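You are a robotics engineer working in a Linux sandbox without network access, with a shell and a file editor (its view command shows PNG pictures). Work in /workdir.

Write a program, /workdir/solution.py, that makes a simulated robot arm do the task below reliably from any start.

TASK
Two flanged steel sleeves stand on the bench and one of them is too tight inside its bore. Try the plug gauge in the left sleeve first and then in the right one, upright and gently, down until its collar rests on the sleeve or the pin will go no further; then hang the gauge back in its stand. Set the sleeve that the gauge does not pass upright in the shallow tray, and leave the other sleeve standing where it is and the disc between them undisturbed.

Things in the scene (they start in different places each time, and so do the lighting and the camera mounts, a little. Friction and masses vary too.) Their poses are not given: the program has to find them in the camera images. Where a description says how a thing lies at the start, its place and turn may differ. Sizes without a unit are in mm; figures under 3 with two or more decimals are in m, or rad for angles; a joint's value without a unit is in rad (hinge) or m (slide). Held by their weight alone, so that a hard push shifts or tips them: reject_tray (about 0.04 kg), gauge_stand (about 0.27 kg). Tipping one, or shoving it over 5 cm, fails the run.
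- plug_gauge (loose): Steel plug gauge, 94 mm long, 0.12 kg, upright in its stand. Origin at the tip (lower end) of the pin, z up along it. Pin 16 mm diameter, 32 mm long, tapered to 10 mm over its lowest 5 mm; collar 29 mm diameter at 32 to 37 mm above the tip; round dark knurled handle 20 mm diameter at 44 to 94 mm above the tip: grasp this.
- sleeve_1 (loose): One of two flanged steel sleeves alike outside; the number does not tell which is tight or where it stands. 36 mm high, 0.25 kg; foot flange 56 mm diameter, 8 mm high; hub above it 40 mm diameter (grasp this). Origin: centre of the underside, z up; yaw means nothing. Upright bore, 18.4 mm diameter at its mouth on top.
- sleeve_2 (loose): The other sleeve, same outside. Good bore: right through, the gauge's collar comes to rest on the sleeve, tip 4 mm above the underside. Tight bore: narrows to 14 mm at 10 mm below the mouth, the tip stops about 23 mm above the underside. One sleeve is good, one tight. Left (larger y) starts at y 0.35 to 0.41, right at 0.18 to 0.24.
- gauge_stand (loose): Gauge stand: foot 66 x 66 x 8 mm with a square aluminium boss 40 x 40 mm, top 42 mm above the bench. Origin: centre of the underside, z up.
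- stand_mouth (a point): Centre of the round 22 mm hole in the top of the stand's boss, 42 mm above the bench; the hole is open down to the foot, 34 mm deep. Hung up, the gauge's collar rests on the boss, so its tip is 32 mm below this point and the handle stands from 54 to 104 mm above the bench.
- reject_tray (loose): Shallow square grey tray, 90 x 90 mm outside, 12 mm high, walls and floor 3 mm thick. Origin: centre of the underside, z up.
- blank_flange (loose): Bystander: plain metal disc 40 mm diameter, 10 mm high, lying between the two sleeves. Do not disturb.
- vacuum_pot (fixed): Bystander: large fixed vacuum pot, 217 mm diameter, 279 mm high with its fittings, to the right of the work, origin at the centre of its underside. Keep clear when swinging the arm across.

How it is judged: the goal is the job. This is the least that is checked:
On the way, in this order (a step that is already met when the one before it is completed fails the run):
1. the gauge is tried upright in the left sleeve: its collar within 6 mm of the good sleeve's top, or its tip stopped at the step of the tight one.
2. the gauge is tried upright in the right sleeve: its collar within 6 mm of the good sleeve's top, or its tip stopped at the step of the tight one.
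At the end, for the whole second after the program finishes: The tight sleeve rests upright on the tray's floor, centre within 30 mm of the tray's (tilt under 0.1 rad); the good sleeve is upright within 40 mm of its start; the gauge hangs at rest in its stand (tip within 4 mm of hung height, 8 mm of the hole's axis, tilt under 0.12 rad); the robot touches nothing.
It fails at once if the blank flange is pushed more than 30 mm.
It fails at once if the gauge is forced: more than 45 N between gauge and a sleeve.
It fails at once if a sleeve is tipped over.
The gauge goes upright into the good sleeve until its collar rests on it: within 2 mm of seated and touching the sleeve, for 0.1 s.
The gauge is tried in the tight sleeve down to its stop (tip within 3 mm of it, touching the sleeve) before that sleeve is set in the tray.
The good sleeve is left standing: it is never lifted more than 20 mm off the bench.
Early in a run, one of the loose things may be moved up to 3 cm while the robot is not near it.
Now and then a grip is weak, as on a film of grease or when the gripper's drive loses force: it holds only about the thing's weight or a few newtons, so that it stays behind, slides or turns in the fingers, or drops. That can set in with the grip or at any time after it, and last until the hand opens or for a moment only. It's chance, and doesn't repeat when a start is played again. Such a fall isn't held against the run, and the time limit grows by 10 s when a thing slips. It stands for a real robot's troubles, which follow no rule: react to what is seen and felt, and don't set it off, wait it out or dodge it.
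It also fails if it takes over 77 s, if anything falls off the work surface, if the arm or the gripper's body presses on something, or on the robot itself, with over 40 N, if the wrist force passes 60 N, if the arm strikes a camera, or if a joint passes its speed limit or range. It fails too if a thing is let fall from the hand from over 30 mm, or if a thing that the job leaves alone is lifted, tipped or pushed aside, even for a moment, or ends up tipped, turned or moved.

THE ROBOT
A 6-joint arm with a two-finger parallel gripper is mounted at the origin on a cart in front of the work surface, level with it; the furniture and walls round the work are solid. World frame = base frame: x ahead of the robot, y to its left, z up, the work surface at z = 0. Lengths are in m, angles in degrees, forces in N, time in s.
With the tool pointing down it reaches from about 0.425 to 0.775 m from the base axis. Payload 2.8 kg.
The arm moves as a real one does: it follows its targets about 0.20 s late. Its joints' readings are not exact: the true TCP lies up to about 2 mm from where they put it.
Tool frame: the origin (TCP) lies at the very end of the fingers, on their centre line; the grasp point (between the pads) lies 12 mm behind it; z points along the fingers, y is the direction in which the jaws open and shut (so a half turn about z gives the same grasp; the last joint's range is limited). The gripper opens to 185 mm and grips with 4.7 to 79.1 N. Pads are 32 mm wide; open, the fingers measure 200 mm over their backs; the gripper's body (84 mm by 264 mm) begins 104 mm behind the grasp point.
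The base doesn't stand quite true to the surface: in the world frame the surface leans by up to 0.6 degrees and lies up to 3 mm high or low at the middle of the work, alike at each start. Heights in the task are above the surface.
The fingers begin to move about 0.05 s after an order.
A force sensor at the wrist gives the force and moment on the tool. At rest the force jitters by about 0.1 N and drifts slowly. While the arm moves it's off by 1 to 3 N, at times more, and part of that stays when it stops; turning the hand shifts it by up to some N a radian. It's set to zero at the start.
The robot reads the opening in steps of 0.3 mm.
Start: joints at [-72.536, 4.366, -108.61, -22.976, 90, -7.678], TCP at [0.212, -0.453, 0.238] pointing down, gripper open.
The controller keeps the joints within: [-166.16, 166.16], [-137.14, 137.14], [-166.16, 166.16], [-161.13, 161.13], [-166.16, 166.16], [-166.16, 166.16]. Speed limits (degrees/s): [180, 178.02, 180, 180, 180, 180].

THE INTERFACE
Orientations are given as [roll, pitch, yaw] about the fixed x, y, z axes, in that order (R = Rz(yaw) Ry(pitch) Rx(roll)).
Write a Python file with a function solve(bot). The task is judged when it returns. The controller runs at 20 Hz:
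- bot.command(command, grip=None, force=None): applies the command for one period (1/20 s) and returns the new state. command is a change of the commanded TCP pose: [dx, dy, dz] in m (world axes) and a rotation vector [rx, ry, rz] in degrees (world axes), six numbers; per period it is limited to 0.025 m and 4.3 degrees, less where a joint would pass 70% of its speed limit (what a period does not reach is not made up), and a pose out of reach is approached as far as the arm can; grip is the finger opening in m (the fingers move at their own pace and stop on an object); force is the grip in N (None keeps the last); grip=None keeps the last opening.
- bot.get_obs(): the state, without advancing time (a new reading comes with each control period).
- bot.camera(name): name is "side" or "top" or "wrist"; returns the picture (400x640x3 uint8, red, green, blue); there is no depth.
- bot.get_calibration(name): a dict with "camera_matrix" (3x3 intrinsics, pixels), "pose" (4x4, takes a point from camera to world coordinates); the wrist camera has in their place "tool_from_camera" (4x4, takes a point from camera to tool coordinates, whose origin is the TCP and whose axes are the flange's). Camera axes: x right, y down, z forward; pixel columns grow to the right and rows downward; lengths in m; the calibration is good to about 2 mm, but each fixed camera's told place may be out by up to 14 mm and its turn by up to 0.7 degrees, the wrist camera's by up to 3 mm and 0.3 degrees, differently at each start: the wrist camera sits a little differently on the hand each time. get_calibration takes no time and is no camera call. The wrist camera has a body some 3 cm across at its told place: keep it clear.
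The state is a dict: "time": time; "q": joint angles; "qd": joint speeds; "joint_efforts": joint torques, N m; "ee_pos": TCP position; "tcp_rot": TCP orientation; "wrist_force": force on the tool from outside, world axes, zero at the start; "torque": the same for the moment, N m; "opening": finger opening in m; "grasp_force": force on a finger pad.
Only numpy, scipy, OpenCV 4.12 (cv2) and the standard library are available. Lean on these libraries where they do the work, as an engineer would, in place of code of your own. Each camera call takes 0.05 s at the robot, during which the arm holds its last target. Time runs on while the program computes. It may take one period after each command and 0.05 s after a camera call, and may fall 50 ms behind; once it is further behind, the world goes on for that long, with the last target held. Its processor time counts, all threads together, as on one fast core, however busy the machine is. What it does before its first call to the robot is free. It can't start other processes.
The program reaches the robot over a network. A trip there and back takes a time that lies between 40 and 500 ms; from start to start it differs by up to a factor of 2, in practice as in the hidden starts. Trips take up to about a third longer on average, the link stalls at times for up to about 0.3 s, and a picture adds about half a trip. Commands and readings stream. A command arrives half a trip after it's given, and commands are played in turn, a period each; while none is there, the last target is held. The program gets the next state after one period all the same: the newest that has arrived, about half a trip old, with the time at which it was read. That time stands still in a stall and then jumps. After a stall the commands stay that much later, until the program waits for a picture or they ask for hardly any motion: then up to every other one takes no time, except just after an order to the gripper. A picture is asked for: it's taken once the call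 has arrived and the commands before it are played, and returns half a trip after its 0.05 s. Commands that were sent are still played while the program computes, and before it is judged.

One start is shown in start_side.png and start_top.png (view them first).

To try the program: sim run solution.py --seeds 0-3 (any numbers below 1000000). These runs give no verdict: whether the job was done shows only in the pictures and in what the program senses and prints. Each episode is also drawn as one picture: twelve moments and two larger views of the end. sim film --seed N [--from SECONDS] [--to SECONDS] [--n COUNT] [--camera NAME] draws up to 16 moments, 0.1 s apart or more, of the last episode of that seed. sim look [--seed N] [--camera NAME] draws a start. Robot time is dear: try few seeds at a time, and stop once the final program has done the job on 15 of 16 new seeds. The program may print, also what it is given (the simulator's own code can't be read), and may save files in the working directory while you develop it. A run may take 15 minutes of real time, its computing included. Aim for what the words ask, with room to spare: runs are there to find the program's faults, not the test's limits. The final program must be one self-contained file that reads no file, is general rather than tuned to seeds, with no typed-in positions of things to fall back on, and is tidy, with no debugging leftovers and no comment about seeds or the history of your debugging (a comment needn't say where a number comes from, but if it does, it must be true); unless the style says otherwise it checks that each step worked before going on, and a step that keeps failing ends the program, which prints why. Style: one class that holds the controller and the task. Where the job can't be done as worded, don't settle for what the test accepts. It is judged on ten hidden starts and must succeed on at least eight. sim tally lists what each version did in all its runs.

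View /workdir/start_side.png

View /workdir/start_top.png

```bash
cd /workdir; ls -la; sim --help; sim run --help; sim look --help; sim film --help; nproc; python3 -c "import cv2,scipy,numpy;print(cv2.__version__,scipy.__version__,numpy.__version__)"
```

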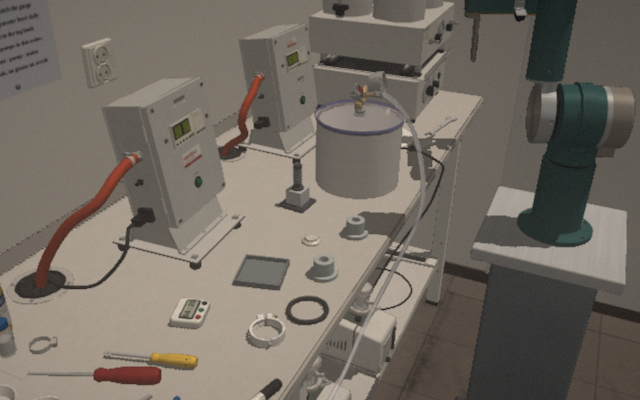

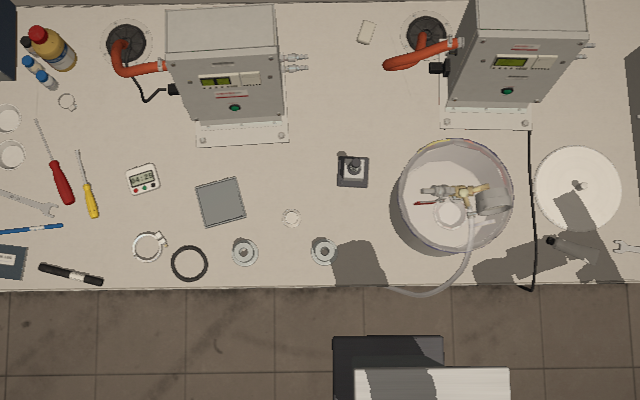

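```text
total 672
drwxr-xr-x  3 agent agent   4096 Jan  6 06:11 .
drwxr-xr-x 23 root  root    4096 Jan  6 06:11 ..
drwxr-xr-x  2 agent agent   4096 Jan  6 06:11 pics
-rw-r--r--  1 agent agent 386741 Jan  1  1970 start_side.png
-rw-r--r--  1 agent agent 286678 Jan  1  1970 start_top.png
usage: sim [-h] {run,look,film,tally} ...

positional arguments:
  {run,look,film,tally}

options:
  -h, --help            show this help message and exit
usage: sim run [-h] [--seeds SEEDS] [--film] program

positional arguments:
  program

options:
  -h, --help     show this help message and exit
  --seeds SEEDS
  --film
usage: sim look [-h] [--seed SEED] [--camera CAMERA]

options:
  -h, --help       show this help message and exit
  --seed SEED
  --camera CAMERA
usage: sim film [-h] [--seed SEED] [--from START] [--to STOP] [--n N]
                [--camera CAMERA]

options:
  -h, --help       show this help message and exit
  --seed SEED
  --from START
  --to STOP
  --n N
  --camera CAMERA
4
4.12.0 1.16.1 2.3.5
```

```bash
cd /workdir; mkdir -p d; cat > p0.py <<'E'
import numpy as np, cv2, pickle, time
def solve(bot):
    np.set_printoptions(precision=4,suppress=True)
    o=bot.get_obs(); print(o)
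    d={}
    for n in ['top','side','wrist']:
        c=bot.get_calibration(n); print(n,c)
        im=bot.camera(n); d[n]=(c,im); print(bot.get_obs()['time'])
    d['obs']=o
    pickle.dump(d,open('d/p0_%d.pkl'%int(time.time()*10),'wb'))
    for i in range(12):
        o=bot.command([0,0,0.005,0,0,0]); print(o['time'],o['ee_pos'])
    for i in range(14):
        o=bot.command([0,0,0,0,0,0]); print(o['time'],o['ee_pos'])
E
sim run p0.py --seeds 0; for s in 1 2 3 4; do sim look --seed $s --camera top; done; ls pics d
```

```text
seed 0: ran (3.16 s)
  peaks (forces smoothed over 0.04 s; joint_speed as a share of its limit): {'wrist_N': 0.92, 'joint_speed': 0.12}
  printed:
    {'time': 0.0, 'q': array([ -72.5375,    4.397 , -108.6565,  -22.945 ,   90.0003,   -7.6805]), 'qd': array([ 0.0829, -0.0515, -0.1739, -0.0422, -0.1323,  0.0041]), 'joint_efforts': array([  0.0189, -27.855 ,  23.7148,  -5.4249,  -0.0131,   0.0141]), 'ee_pos': array([ 0.2123, -0.4522,  0.2377]), 'tcp_rot': array([-179.9852,    0.1074,  -64.857 ]), 'wrist_force': array([0., 0., 0.]), 'torque': array([-0.0001, -0.0008,  0.0005]), 'grasp_force': 0.0, 'opening': 0.184704}
    top {'camera_matrix': array([[647.082 ,   0.    , 311.0907],
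           [  0.    , 647.082 , 208.5582],
           [  0.    ,   0.    ,   1.    ]]), 'pose': array([[-0.0031, -0.9887,  0.1499,  0.2965],
           [-1.    ,  0.0019, -0.0077,  0.2541],
           [ 0.0074, -0.1499, -0.9887,  1.3595],
           [ 0.    ,  0.    ,  0.    ,  1.    ]])}
    0.125
    side {'camera_matrix': array([[609.6082,   0.    , 320.9821],
           [  0.    , 609.6082, 200.9143],
           [  0.    ,   0.    ,   1.    ]]), 'pose': array([[-0.9085, -0.1817,  0.3763, -0.0314],
           [-0.4177,  0.419 , -0.8062,  1.2918],
           [-0.0112, -0.8896, -0.4566,  0.6537],
           [ 0.    ,  0.    ,  0.    ,  1.    ]])}
    0.2667
    wrist {'camera_matrix': array([[389.0667,   0.    , 320.1911],
           [  0.    , 389.0667, 202.8335],
           [  0.    ,   0.    ,   1.    ]]), 'tool_from_camera': array([[-0.0006, -0.9697, -0.2441,  0.0801],
           [ 1.    , -0.0002, -0.0018,  0.011 ],
           [ 0.0017, -0.2441,  0.9697, -0.2101],
           [ 0.    ,  0.    ,  0.    ,  1.    ]])}
    0.4583
    0.5083 [ 0.2124 -0.4525  0.2382]
    0.5583 [ 0.2124 -0.4525  0.2382]
    0.6167 [ 0.2124 -0.4525  0.2382]
    0.6583 [ 0.2125 -0.4527  0.239 ]
    0.7083 [ 0.2124 -0.4526  0.2407]
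    0.7167 [ 0.2124 -0.4525  0.2411]
    0.8 [ 0.2125 -0.4526  0.247 ]
    0.8583 [ 0.2126 -0.453   0.2524]
    0.9083 [ 0.2126 -0.4532  0.257 ]
    0.95 [ 0.2126 -0.4533  0.2607]
    1.0 [ 0.2127 -0.4533  0.2652]
    1.05 [ 0.2126 -0.4532  0.2699]
    1.1167 [ 0.2126 -0.4532  0.2763]
    1.1667 [ 0.2126 -0.4533  0.2812]
    1.2083 [ 0.2126 -0.4533  0.2854]
    1.2667 [ 0.2128 -0.4536  0.291 ]
    1.3083 [ 0.2128 -0.4538  0.2943]
    1.3583 [ 0.2128 -0.4538  0.2967]
    1.4 [ 0.2127 -0.4536  0.2976]
    1.4667 [ 0.2126 -0.453   0.2979]
    1.5167 [ 0.2125 -0.4527  0.2978]
    1.5667 [ 0.2124 -0.4526  0.2979]
    1.6167 [ 0.2124 -0.4525  0.298 ]
    1.6583 [ 0.2124 -0.4525  0.2981]
    1.7167 [ 0.2124 -0.4525  0.2981]
    1.7667 [ 0.2124 -0.4526  0.2982]
seed 0 drawn, picture: /workdir/pics/film_1_0.png
1 run
picture: /workdir/pics/look_1.png
picture: /workdir/pics/look_2.png
picture: /workdir/pics/look_3.png
picture: /workdir/pics/look_4.png
d:
p0_17992159553.pkl

pics:
film_1_0.png
look_1.png
look_2.png
look_3.png
look_4.png
```

```bash
cd /workdir; for s in 5 6 7 8; do sim look --seed $s --camera top; done; python3 -c "
import cv2,numpy as np
I=[cv2.imread('pics/look_%d.png'%i) for i in range(1,9)]
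print(I[0].shape)
cv2.imwrite('d/m.png',np.vstack([np.hstack(I[i:i+2]) for i in (0,2,4,6)]))"
```

View /workdir/d/m.png

View /workdir/pics/film_1_0.png

```text
picture: /workdir/pics/look_5.png
picture: /workdir/pics/look_6.png
picture: /workdir/pics/look_7.png
picture: /workdir/pics/look_8.png
(400, 640, 3)
```

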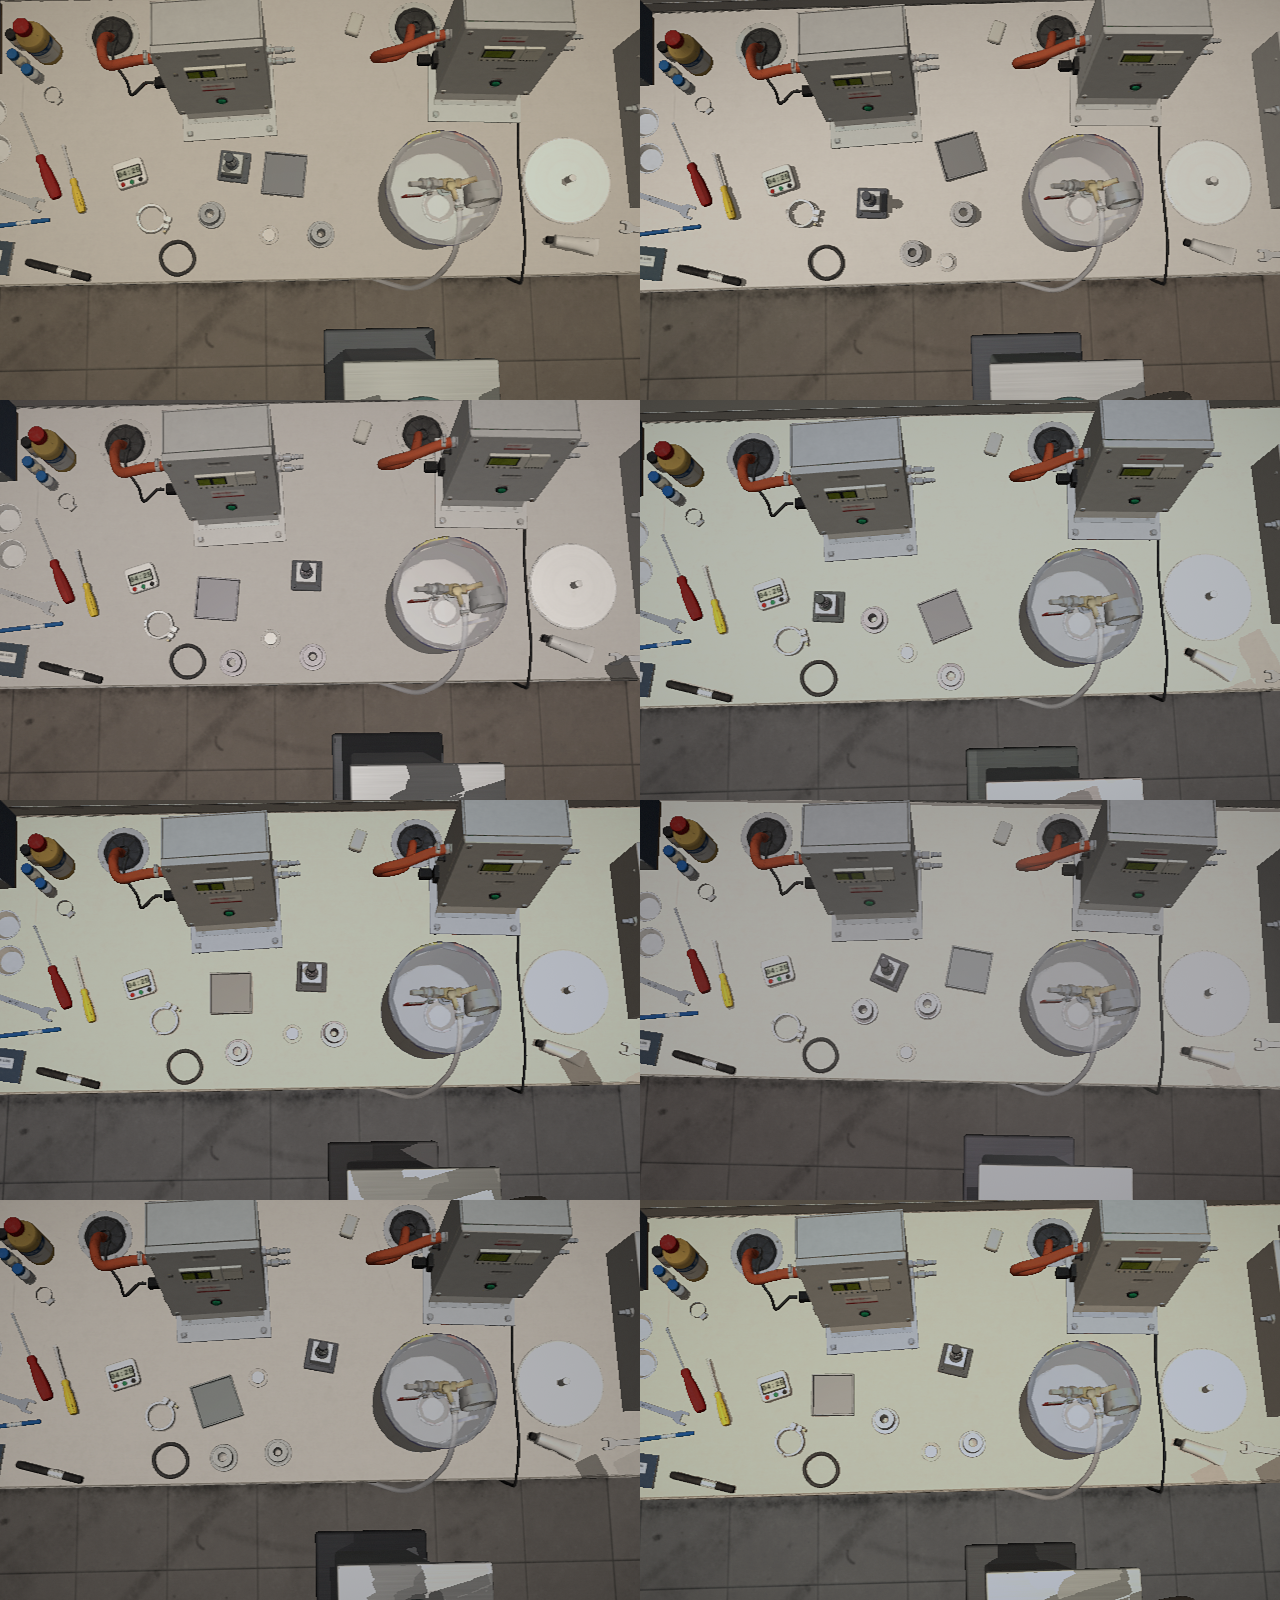

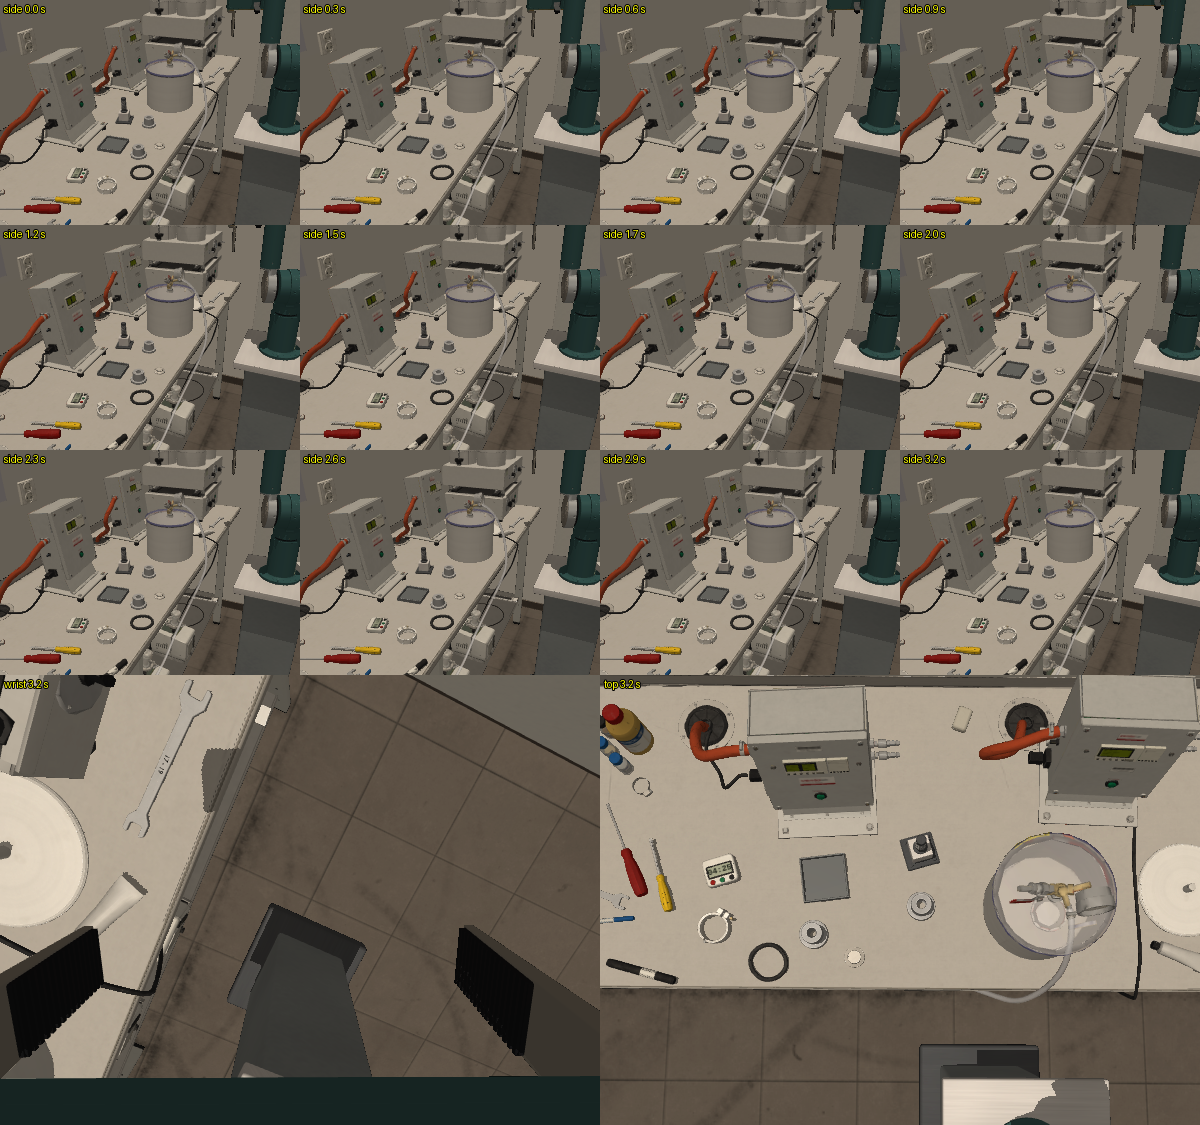

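```bash
cd /workdir; cat > p1.py <<'E'
import numpy as np, cv2, pickle, time
from scipy.spatial.transform import Rotation as Ro
def solve(bot):
    np.set_printoptions(precision=4,suppress=True,linewidth=200)
    o=bot.get_obs(); S=[]
    cal={n:bot.get_calibration(n) for n in ['top','side','wrist']}
    def snap(n):
        im=bot.camera(n); S.append((n,im,bot.get_obs()))
    snap('top'); snap('side')
    cur=np.r_[o['ee_pos'],o['tcp_rot'][2]]
    def go(p,T,grip=None,polar=False):
        nonlocal cur
        a=cur.copy(); p=np.array(p,float); n=int(T*20)
        for i in range(1,n+1):
            s=i/n; s=s*s*(3-2*s)
            q=a+(p-a)*s
            if polar:
                r=np.hypot(*a[:2])*(1-s)+np.hypot(*p[:2])*s; t=np.arctan2(a[1],a[0])*(1-s)+np.arctan2(p[1],p[0])*s
                q[:2]=r*np.cos(t),r*np.sin(t)
            d=q-cur; cur=q
            o=bot.command([d[0],d[1],d[2],0,0,d[3]],grip)
        for i in range(14):
            o=bot.command([0]*6)
            if i in(5,7,9,13): print('  ',i,round(o['time'],2),(o['ee_pos']-cur[:3])*1000,o['tcp_rot'],o['wrist_force'])
        print(cur,o['q'],o['opening'])
    go([cur[0],cur[1],.35,cur[3]],.6)
    go([.47,.26,.35,90],3,polar=True); snap('wrist')
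    go([.47,.28,.25,90],.8); snap('wrist');snap('side')
    go([.45,.31,.25,0],1.8); snap('wrist')
    go([.45,.31,.16,0],.8,.06); snap('wrist');snap('side')
    go([.45,.25,.14,90],1.8); snap('wrist')
    go([.45,.37,.14,90],1,0.0); snap('wrist')
    pickle.dump((cal,S),open('d/p1_%d.pkl'%int(time.time()*10),'wb'))
E
sim run p1.py --seeds 2-4; ls d
```

```text
seed 2: ran (17.65 s)
  peaks (forces smoothed over 0.04 s; joint_speed as a share of its limit): {'wrist_N': 1.62, 'joint_speed': 0.44}
  printed:
       5 1.27 [ 0.5569 -1.8161 -1.0088] [179.957   -0.3079 -64.8581] [-0.2464 -0.1523  0.5764]
       7 1.36 [ 0.2375 -0.7574 -0.3763] [179.9898  -0.082  -64.856 ] [-0.1615 -0.232  -0.3749]
       9 1.46 [ 0.1105 -0.3581  0.0424] [-179.9993    0.0012  -64.858 ] [ 0.3473 -0.0549 -0.2665]
       13 1.66 [ 0.1012 -0.3616  0.6355] [-179.9985    0.001   -64.8595] [-0.033  -0.2026 -0.0592]
    [  0.2123  -0.4522   0.35   -64.8585] [-72.537    0.8811 -88.5381   0.5819  90.0013  -7.6775] 0.184704
       5 4.96 [ 0.778  -1.9313  1.0321] [179.9765  -0.011   89.6973] [-2.2706  1.6036 -0.2756]
       7 5.06 [ 0.5039 -1.2787  0.9198] [179.9867  -0.0058  89.8532] [-1.9903  1.6145 -0.1213]
       9 5.16 [ 0.4335 -1.0311  0.8847] [179.9887  -0.0042  89.9129] [-2.0798  1.464   0.0622]
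       13 5.36 [ 0.286  -0.7481  0.8036] [179.9974  -0.0008  89.9626] [-1.9606  1.4509  0.0249]
    [ 0.47  0.26  0.35 90.  ] [ 21.7187   6.7931 -82.0757   1.1286  89.9998 -68.244 ] 0.184704
       5 6.62 [ 0.1692 -0.8098  3.0501] [-179.9341    0.0273   90.0982] [-2.0893  1.307  -0.4579]
       7 6.72 [ 0.4605 -0.4633  2.2759] [179.9585  -0.0197  90.0559] [-1.8571  1.7445 -0.0731]
       9 6.82 [ 0.4566 -0.4217  1.8761] [179.9385  -0.0272  90.0327] [-1.6256  1.629   0.1529]
       13 7.02 [ 0.2776 -0.4684  1.1695] [179.9714  -0.0112  90.0111] [-1.853   1.4756  0.2373]
    [ 0.47  0.28  0.25 90.  ] [ 23.7122  10.7907 -98.2166 -19.038   89.9988 -66.2989] 0.184704
       5 9.43 [ 0.1406 -0.6055 -0.2468] [179.9515   0.0978   0.4799] [-0.0837  1.368   0.1919]
       7 9.53 [ 0.1046 -0.5576 -0.2439] [179.949    0.0957   0.1792] [-0.2139  1.0471 -0.0076]
       9 9.62 [ 0.1076 -0.5505 -0.2268] [179.9506   0.0939   0.068 ] [-0.1561  1.2041  0.0089]
       13 9.82 [ 0.0731 -0.5252 -0.2731] [179.9489   0.0987   0.004 ] [-0.0853  1.2255  0.1553]
    [0.45 0.31 0.25 0.  ] [ 27.4858  10.8097 -98.3932 -19.0917  90.0002  27.4818] 0.184704
       5 11.1 [ 0.0904 -0.5045  3.4228] [-179.9685   -0.0569   -0.0011] [-0.3307  1.4615 -0.1076]
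       7 11.18 [ 0.4128 -0.3496  2.652 ] [-179.9489   -0.0995   -0.0033] [-0.0098  1.3313  0.1183]
       9 11.3 [ 0.4423 -0.3155  1.9501] [-179.9528   -0.0927   -0.001 ] [-0.2015  1.4157  0.2692]
       13 11.5 [ 0.2823 -0.42    1.1957] [-179.9813   -0.0409   -0.0039] [-0.272   1.1297  0.1325]
    [0.45 0.31 0.16 0.  ] [  27.4868   17.6347 -110.0756  -37.7552   89.9977   27.4907] 0.059904
       5 13.91 [-1.4336  1.4373 -1.314 ] [-179.7692    0.0956   89.6978] [-1.9908  1.6376  0.0743]
       7 14.01 [-0.7258  0.7264 -0.3247] [-179.8838    0.0464   89.9282] [-2.1931  1.3399  0.0148]
       9 14.1 [-0.3122  0.1948  0.2155] [-179.9419    0.023    89.9857] [-1.717   1.4813  0.0847]
       13 14.31 [ 0.0462 -0.3606  0.6258] [-179.9844    0.0066   89.9968] [-1.7494  1.6643 -0.0872]
    [ 0.45  0.25  0.14 90.  ] [  21.5571   15.7969 -118.3954  -44.1754   89.9996  -68.4398] 0.059904
       5 15.77 [ 0.0607 -1.876   0.73  ] [179.9937  -0.0066  90.0428] [-1.9527  2.0732  0.2654]
       7 15.87 [ 0.1498 -1.1947  0.8351] [179.9941  -0.0055  89.9954] [-2.1086  1.8815  0.1352]
       9 15.97 [ 0.2579 -0.9414  0.9325] [179.988   -0.0088  89.9748] [-1.8977  1.4582  0.0392]
       13 16.17 [ 0.2307 -0.6833  0.8587] [179.9958  -0.0039  89.9789] [-2.0617  1.5386  0.1177]
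    [ 0.45  0.37  0.14 90.  ] [  32.772    24.4036 -104.5647  -38.9739   90.001   -57.207 ] 0.000312
seed 3: ran (17.45 s)
  peaks (forces smoothed over 0.04 s; joint_speed as a share of its limit): {'wrist_N': 1.53, 'joint_speed': 0.44}
  printed:
       5 1.13 [ 0.6022 -1.9658 -1.3763] [179.9578  -0.3227 -64.8582] [0.1255 0.1116 0.3805]
       7 1.25 [ 0.2071 -0.6836 -0.4071] [179.9961  -0.0511 -64.861 ] [-0.0965 -0.0716 -0.1205]
       9 1.35 [ 0.096  -0.3824  0.0148] [-179.9973    0.0138  -64.8608] [-0.089  -0.0603 -0.1357]
       13 1.54 [ 0.0896 -0.3906  0.5519] [-179.9996    0.0137  -64.8587] [-0.014  -0.3853 -0.3237]
    [  0.2123  -0.4522   0.35   -64.858 ] [-72.5371   0.8934 -88.5333   0.587   89.9986  -7.6785] 0.184704
       5 4.85 [ 0.7219 -1.8419  1.0874] [179.9719  -0.0136  89.7173] [-1.9501 -0.7719 -0.4876]
       7 4.95 [ 0.4844 -1.2545  0.9492] [179.9836  -0.0042  89.8625] [-2.0689 -1.1763 -0.1857]
       9 5.04 [ 0.4103 -1.0311  0.8964] [179.9897  -0.0054  89.9141] [-1.7491 -1.2485 -0.297 ]
       13 5.24 [ 0.286  -0.7572  0.8263] [179.9957  -0.0019  89.9621] [-1.6384 -1.2516 -0.2618]
    [ 0.47  0.26  0.35 90.  ] [ 21.7176   6.7909 -82.075    1.1295  90.0002 -68.2445] 0.184704
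       5 6.5 [ 0.1862 -0.7594  2.9372] [-179.9423    0.0224   90.0918] [-1.8749 -1.0944 -0.3936]
       7 6.6 [ 0.4791 -0.4792  2.3039] [179.9547  -0.0193  90.0563] [-1.8245 -1.1114  0.1927]
       9 6.7 [ 0.4466 -0.4368  1.8516] [179.9389  -0.0277  90.0298] [-1.8839 -1.0981  0.0685]
       13 6.9 [ 0.2712 -0.459   1.1798] [179.9703  -0.0142  90.0106] [-1.8252 -1.2756 -0.2715]
    [ 0.47  0.28  0.25 90.  ] [ 23.7122  10.7887 -98.2188 -19.0403  90.001  -66.2983] 0.184704
       5 9.28 [ 0.1934 -0.695  -0.2174] [179.9515   0.0952   0.7673] [-1.4617 -0.119  -0.3301]
       7 9.38 [ 0.1129 -0.5695 -0.2459] [179.9511   0.0972   0.2722] [-1.297   0.0223 -0.3911]
       9 9.48 [ 0.1047 -0.5761 -0.2315] [179.9488   0.0955   0.0968] [-1.2958 -0.0214 -0.1222]
       13 9.68 [ 0.0824 -0.5513 -0.2399] [179.9498   0.0969   0.0063] [-1.2105  0.0892 -0.276 ]
    [0.45 0.31 0.25 0.  ] [ 27.4829  10.8057 -98.3926 -19.0892  90.0002  27.4766] 0.184704
       5 10.93 [ 0.1411 -0.4947  3.3545] [-179.9668   -0.0666   -0.0037] [-1.311   0.1948 -0.2573]
       7 11.03 [ 0.4481 -0.3358  2.5035] [-179.9458   -0.1037   -0.0039] [-1.218   0.124  -0.1489]
       9 11.08 [ 0.4637 -0.3124  2.1645] [-179.9456   -0.1008   -0.0011] [-1.0385  0.2847 -0.4103]
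       13 11.31 [ 0.2787 -0.4055  1.2312] [-179.978    -0.0424   -0.0021] [-1.1469  0.1482 -0.3638]
    [0.45 0.31 0.16 0.  ] [  27.4872   17.6309 -110.0749  -37.7535   89.9999   27.4893] 0.059904
       5 13.71 [-1.4157  1.4337 -1.2842] [-179.7721    0.0932   89.6966] [-1.8638 -1.2601 -0.3562]
       7 13.81 [-0.7165  0.7051 -0.3065] [-179.8857    0.0465   89.9262] [-2.0226 -1.4619  0.0404]
       9 13.91 [-0.298   0.1525  0.2264] [-179.9426    0.0226   89.9883] [-1.6887 -1.1568 -0.2727]
       13 14.11 [ 0.0569 -0.3767  0.6567] [-179.9863    0.0048   89.9954] [-1.8412 -1.0086 -0.3434]
    [ 0.45  0.25  0.14 90.  ] [  21.5544   15.7928 -118.3953  -44.1736   90.0006  -68.4409] 0.059904
       5 15.56 [ 0.5065 -7.2336  1.0045] [179.9668  -0.0237  90.0115] [-1.437  -0.7839 -0.1715]
       7 15.66 [ 0.2701 -2.9339  0.7303] [179.9906  -0.0053  90.0354] [-1.295  -0.842   0.0326]
       9 15.76 [ 0.0872 -1.4208  0.6876] [-179.9951    0.0038   90.0198] [-1.4833 -1.2275 -0.3271]
       13 15.96 [ 0.1788 -0.7604  0.869 ] [179.9964  -0.0032  89.985 ] [-1.6584 -1.3829 -0.1876]
    [ 0.45  0.37  0.14 90.  ] [  32.7684   24.3914 -104.5817  -38.9779   90.0008  -57.2166] 0.000312
seed 4: ran (17.52 s)
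  peaks (forces smoothed over 0.04 s; joint_speed as a share of its limit): {'wrist_N': 2.23, 'joint_speed': 0.43}
  printed:
       5 1.16 [ 0.5832 -1.8165 -1.0902] [179.963   -0.2961 -64.8571] [-0.0791  0.1788  0.8852]
       7 1.26 [ 0.2122 -0.7042 -0.4331] [179.9935  -0.057  -64.8604] [ 0.1524  0.2048 -0.18  ]
       9 1.35 [ 0.1163 -0.3702 -0.046 ] [-179.9998    0.012   -64.8578] [ 0.176   0.0377 -0.0413]
       13 1.56 [ 0.1078 -0.3824  0.5963] [-179.9984    0.0079  -64.8595] [0.0058 0.0056 0.0256]
    [  0.2123  -0.4522   0.35   -64.8581] [-72.537    0.889  -88.5329   0.5862  90.0005  -7.6775] 0.184704
       5 4.85 [ 4.1586 -8.8693  1.1698] [179.9644  -0.0181  88.3362] [4.9976 2.8306 0.7342]
       7 4.96 [ 1.6014 -3.51    0.9615] [179.9832  -0.0079  89.3818] [ 4.2861  2.3653 -0.024 ]
       9 5.05 [ 0.7995 -1.831   0.9104] [179.9878  -0.0067  89.7313] [ 4.9015  2.2991 -0.288 ]
       13 5.26 [ 0.3845 -0.9758  0.8068] [179.9981   0.0008  89.9259] [ 4.8875  1.7688 -0.0444]
    [ 0.47  0.26  0.35 90.  ] [ 21.6927   6.7904 -82.0772   1.1309  89.9986 -68.2333] 0.184704
       5 6.54 [ 0.2217 -0.751   2.9946] [-179.9492    0.0216   90.0951] [ 5.0711  2.0711 -0.1994]
       7 6.64 [ 0.4646 -0.4598  2.3044] [179.9568  -0.0205  90.0565] [4.8551 1.8905 0.1486]
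       9 6.73 [ 0.4853 -0.4321  1.916 ] [179.9341  -0.0274  90.0309] [4.949  2.0616 0.032 ]
       13 6.94 [ 0.2969 -0.4731  1.1906] [179.9689  -0.0138  90.0081] [4.9515 1.9553 0.2286]
    [ 0.47  0.28  0.25 90.  ] [ 23.7102  10.7898 -98.216  -19.0398  90.0002 -66.2979] 0.184704
       5 9.32 [ 0.151  -0.6236 -0.2358] [179.9507   0.0966   0.4789] [ 2.6475 -1.1848  0.2316]
       7 9.43 [ 0.1185 -0.5893 -0.2494] [179.9492   0.0982   0.1753] [ 2.7165 -1.0062  0.1323]
       9 9.51 [ 0.1133 -0.55   -0.2178] [179.9511   0.0934   0.0718] [ 2.6197 -1.2359  0.2417]
       13 9.72 [ 0.0988 -0.5448 -0.2202] [179.9481   0.0939   0.0034] [ 2.6569 -1.1875 -0.0373]
    [0.45 0.31 0.25 0.  ] [ 27.4842  10.8066 -98.3887 -19.088   89.9973  27.4808] 0.184704
       5 10.97 [ 0.0669 -0.4979  3.3326] [-179.9728   -0.0474    0.0001] [ 2.849  -0.9303 -0.1733]
       7 11.07 [ 0.4378 -0.3519  2.4878] [-179.9506   -0.0982   -0.0048] [ 2.7363 -1.0101  0.1783]
       9 11.18 [ 0.4595 -0.3318  1.9401] [-179.9522   -0.0909   -0.0032] [ 2.6676 -1.1162  0.1658]
       13 11.38 [ 0.2858 -0.4307  1.1901] [-179.98     -0.0381   -0.0042] [ 2.3714 -0.9586  0.1586]
    [0.45 0.31 0.16 0.  ] [  27.4843   17.6352 -110.0745  -37.7527   90.0001   27.4885] 0.059904
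       5 13.76 [-1.7822  1.9377 -1.785 ] [-179.7103    0.1205   89.3775] [ 4.4741  1.6696 -0.2776]
       7 13.87 [-1.0653  1.0375 -0.8003] [-179.828     0.069    89.8465] [ 4.8422  1.8375 -0.2535]
       9 13.95 [-0.53    0.4841 -0.0716] [-179.9113    0.0373   89.9576] [4.737  1.9443 0.0709]
       13 14.16 [ 0.0243 -0.2804  0.6006] [-179.9813    0.0067   89.9961] [4.9735 1.9311 0.0478]
    [ 0.45  0.25  0.14 90.  ] [  21.5658   15.803  -118.3904  -44.1735   90.0007  -68.4303] 0.059904
       5 15.59 [ 0.0922 -2.1066  0.7353] [179.9897  -0.008   90.052 ] [4.7495 2.1467 0.0261]
       7 15.71 [ 0.158  -1.2021  0.8645] [179.9914  -0.0063  89.9963] [4.6627 1.6974 0.1355]
       9 15.8 [ 0.2576 -0.9901  0.9111] [179.9907  -0.0053  89.9755] [4.7208 1.9372 0.1135]
       13 15.98 [ 0.2541 -0.7256  0.8613] [179.995   -0.0038  89.9746] [4.7413 1.7968 0.0911]
    [ 0.45  0.37  0.14 90.  ] [  32.7674   24.4021 -104.5672  -38.9756   90.0005  -57.2072] 0.000312
seed 2 drawn, picture: /workdir/pics/film_4_2.png
seed 3 drawn, picture: /workdir/pics/film_4_3.png
seed 4 drawn, picture: /workdir/pics/film_4_4.png
3 run
m.png
p0_17992159553.pkl
p1_17992161488.pkl
p1_17992161492.pkl
p1_17992161505.pkl
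```

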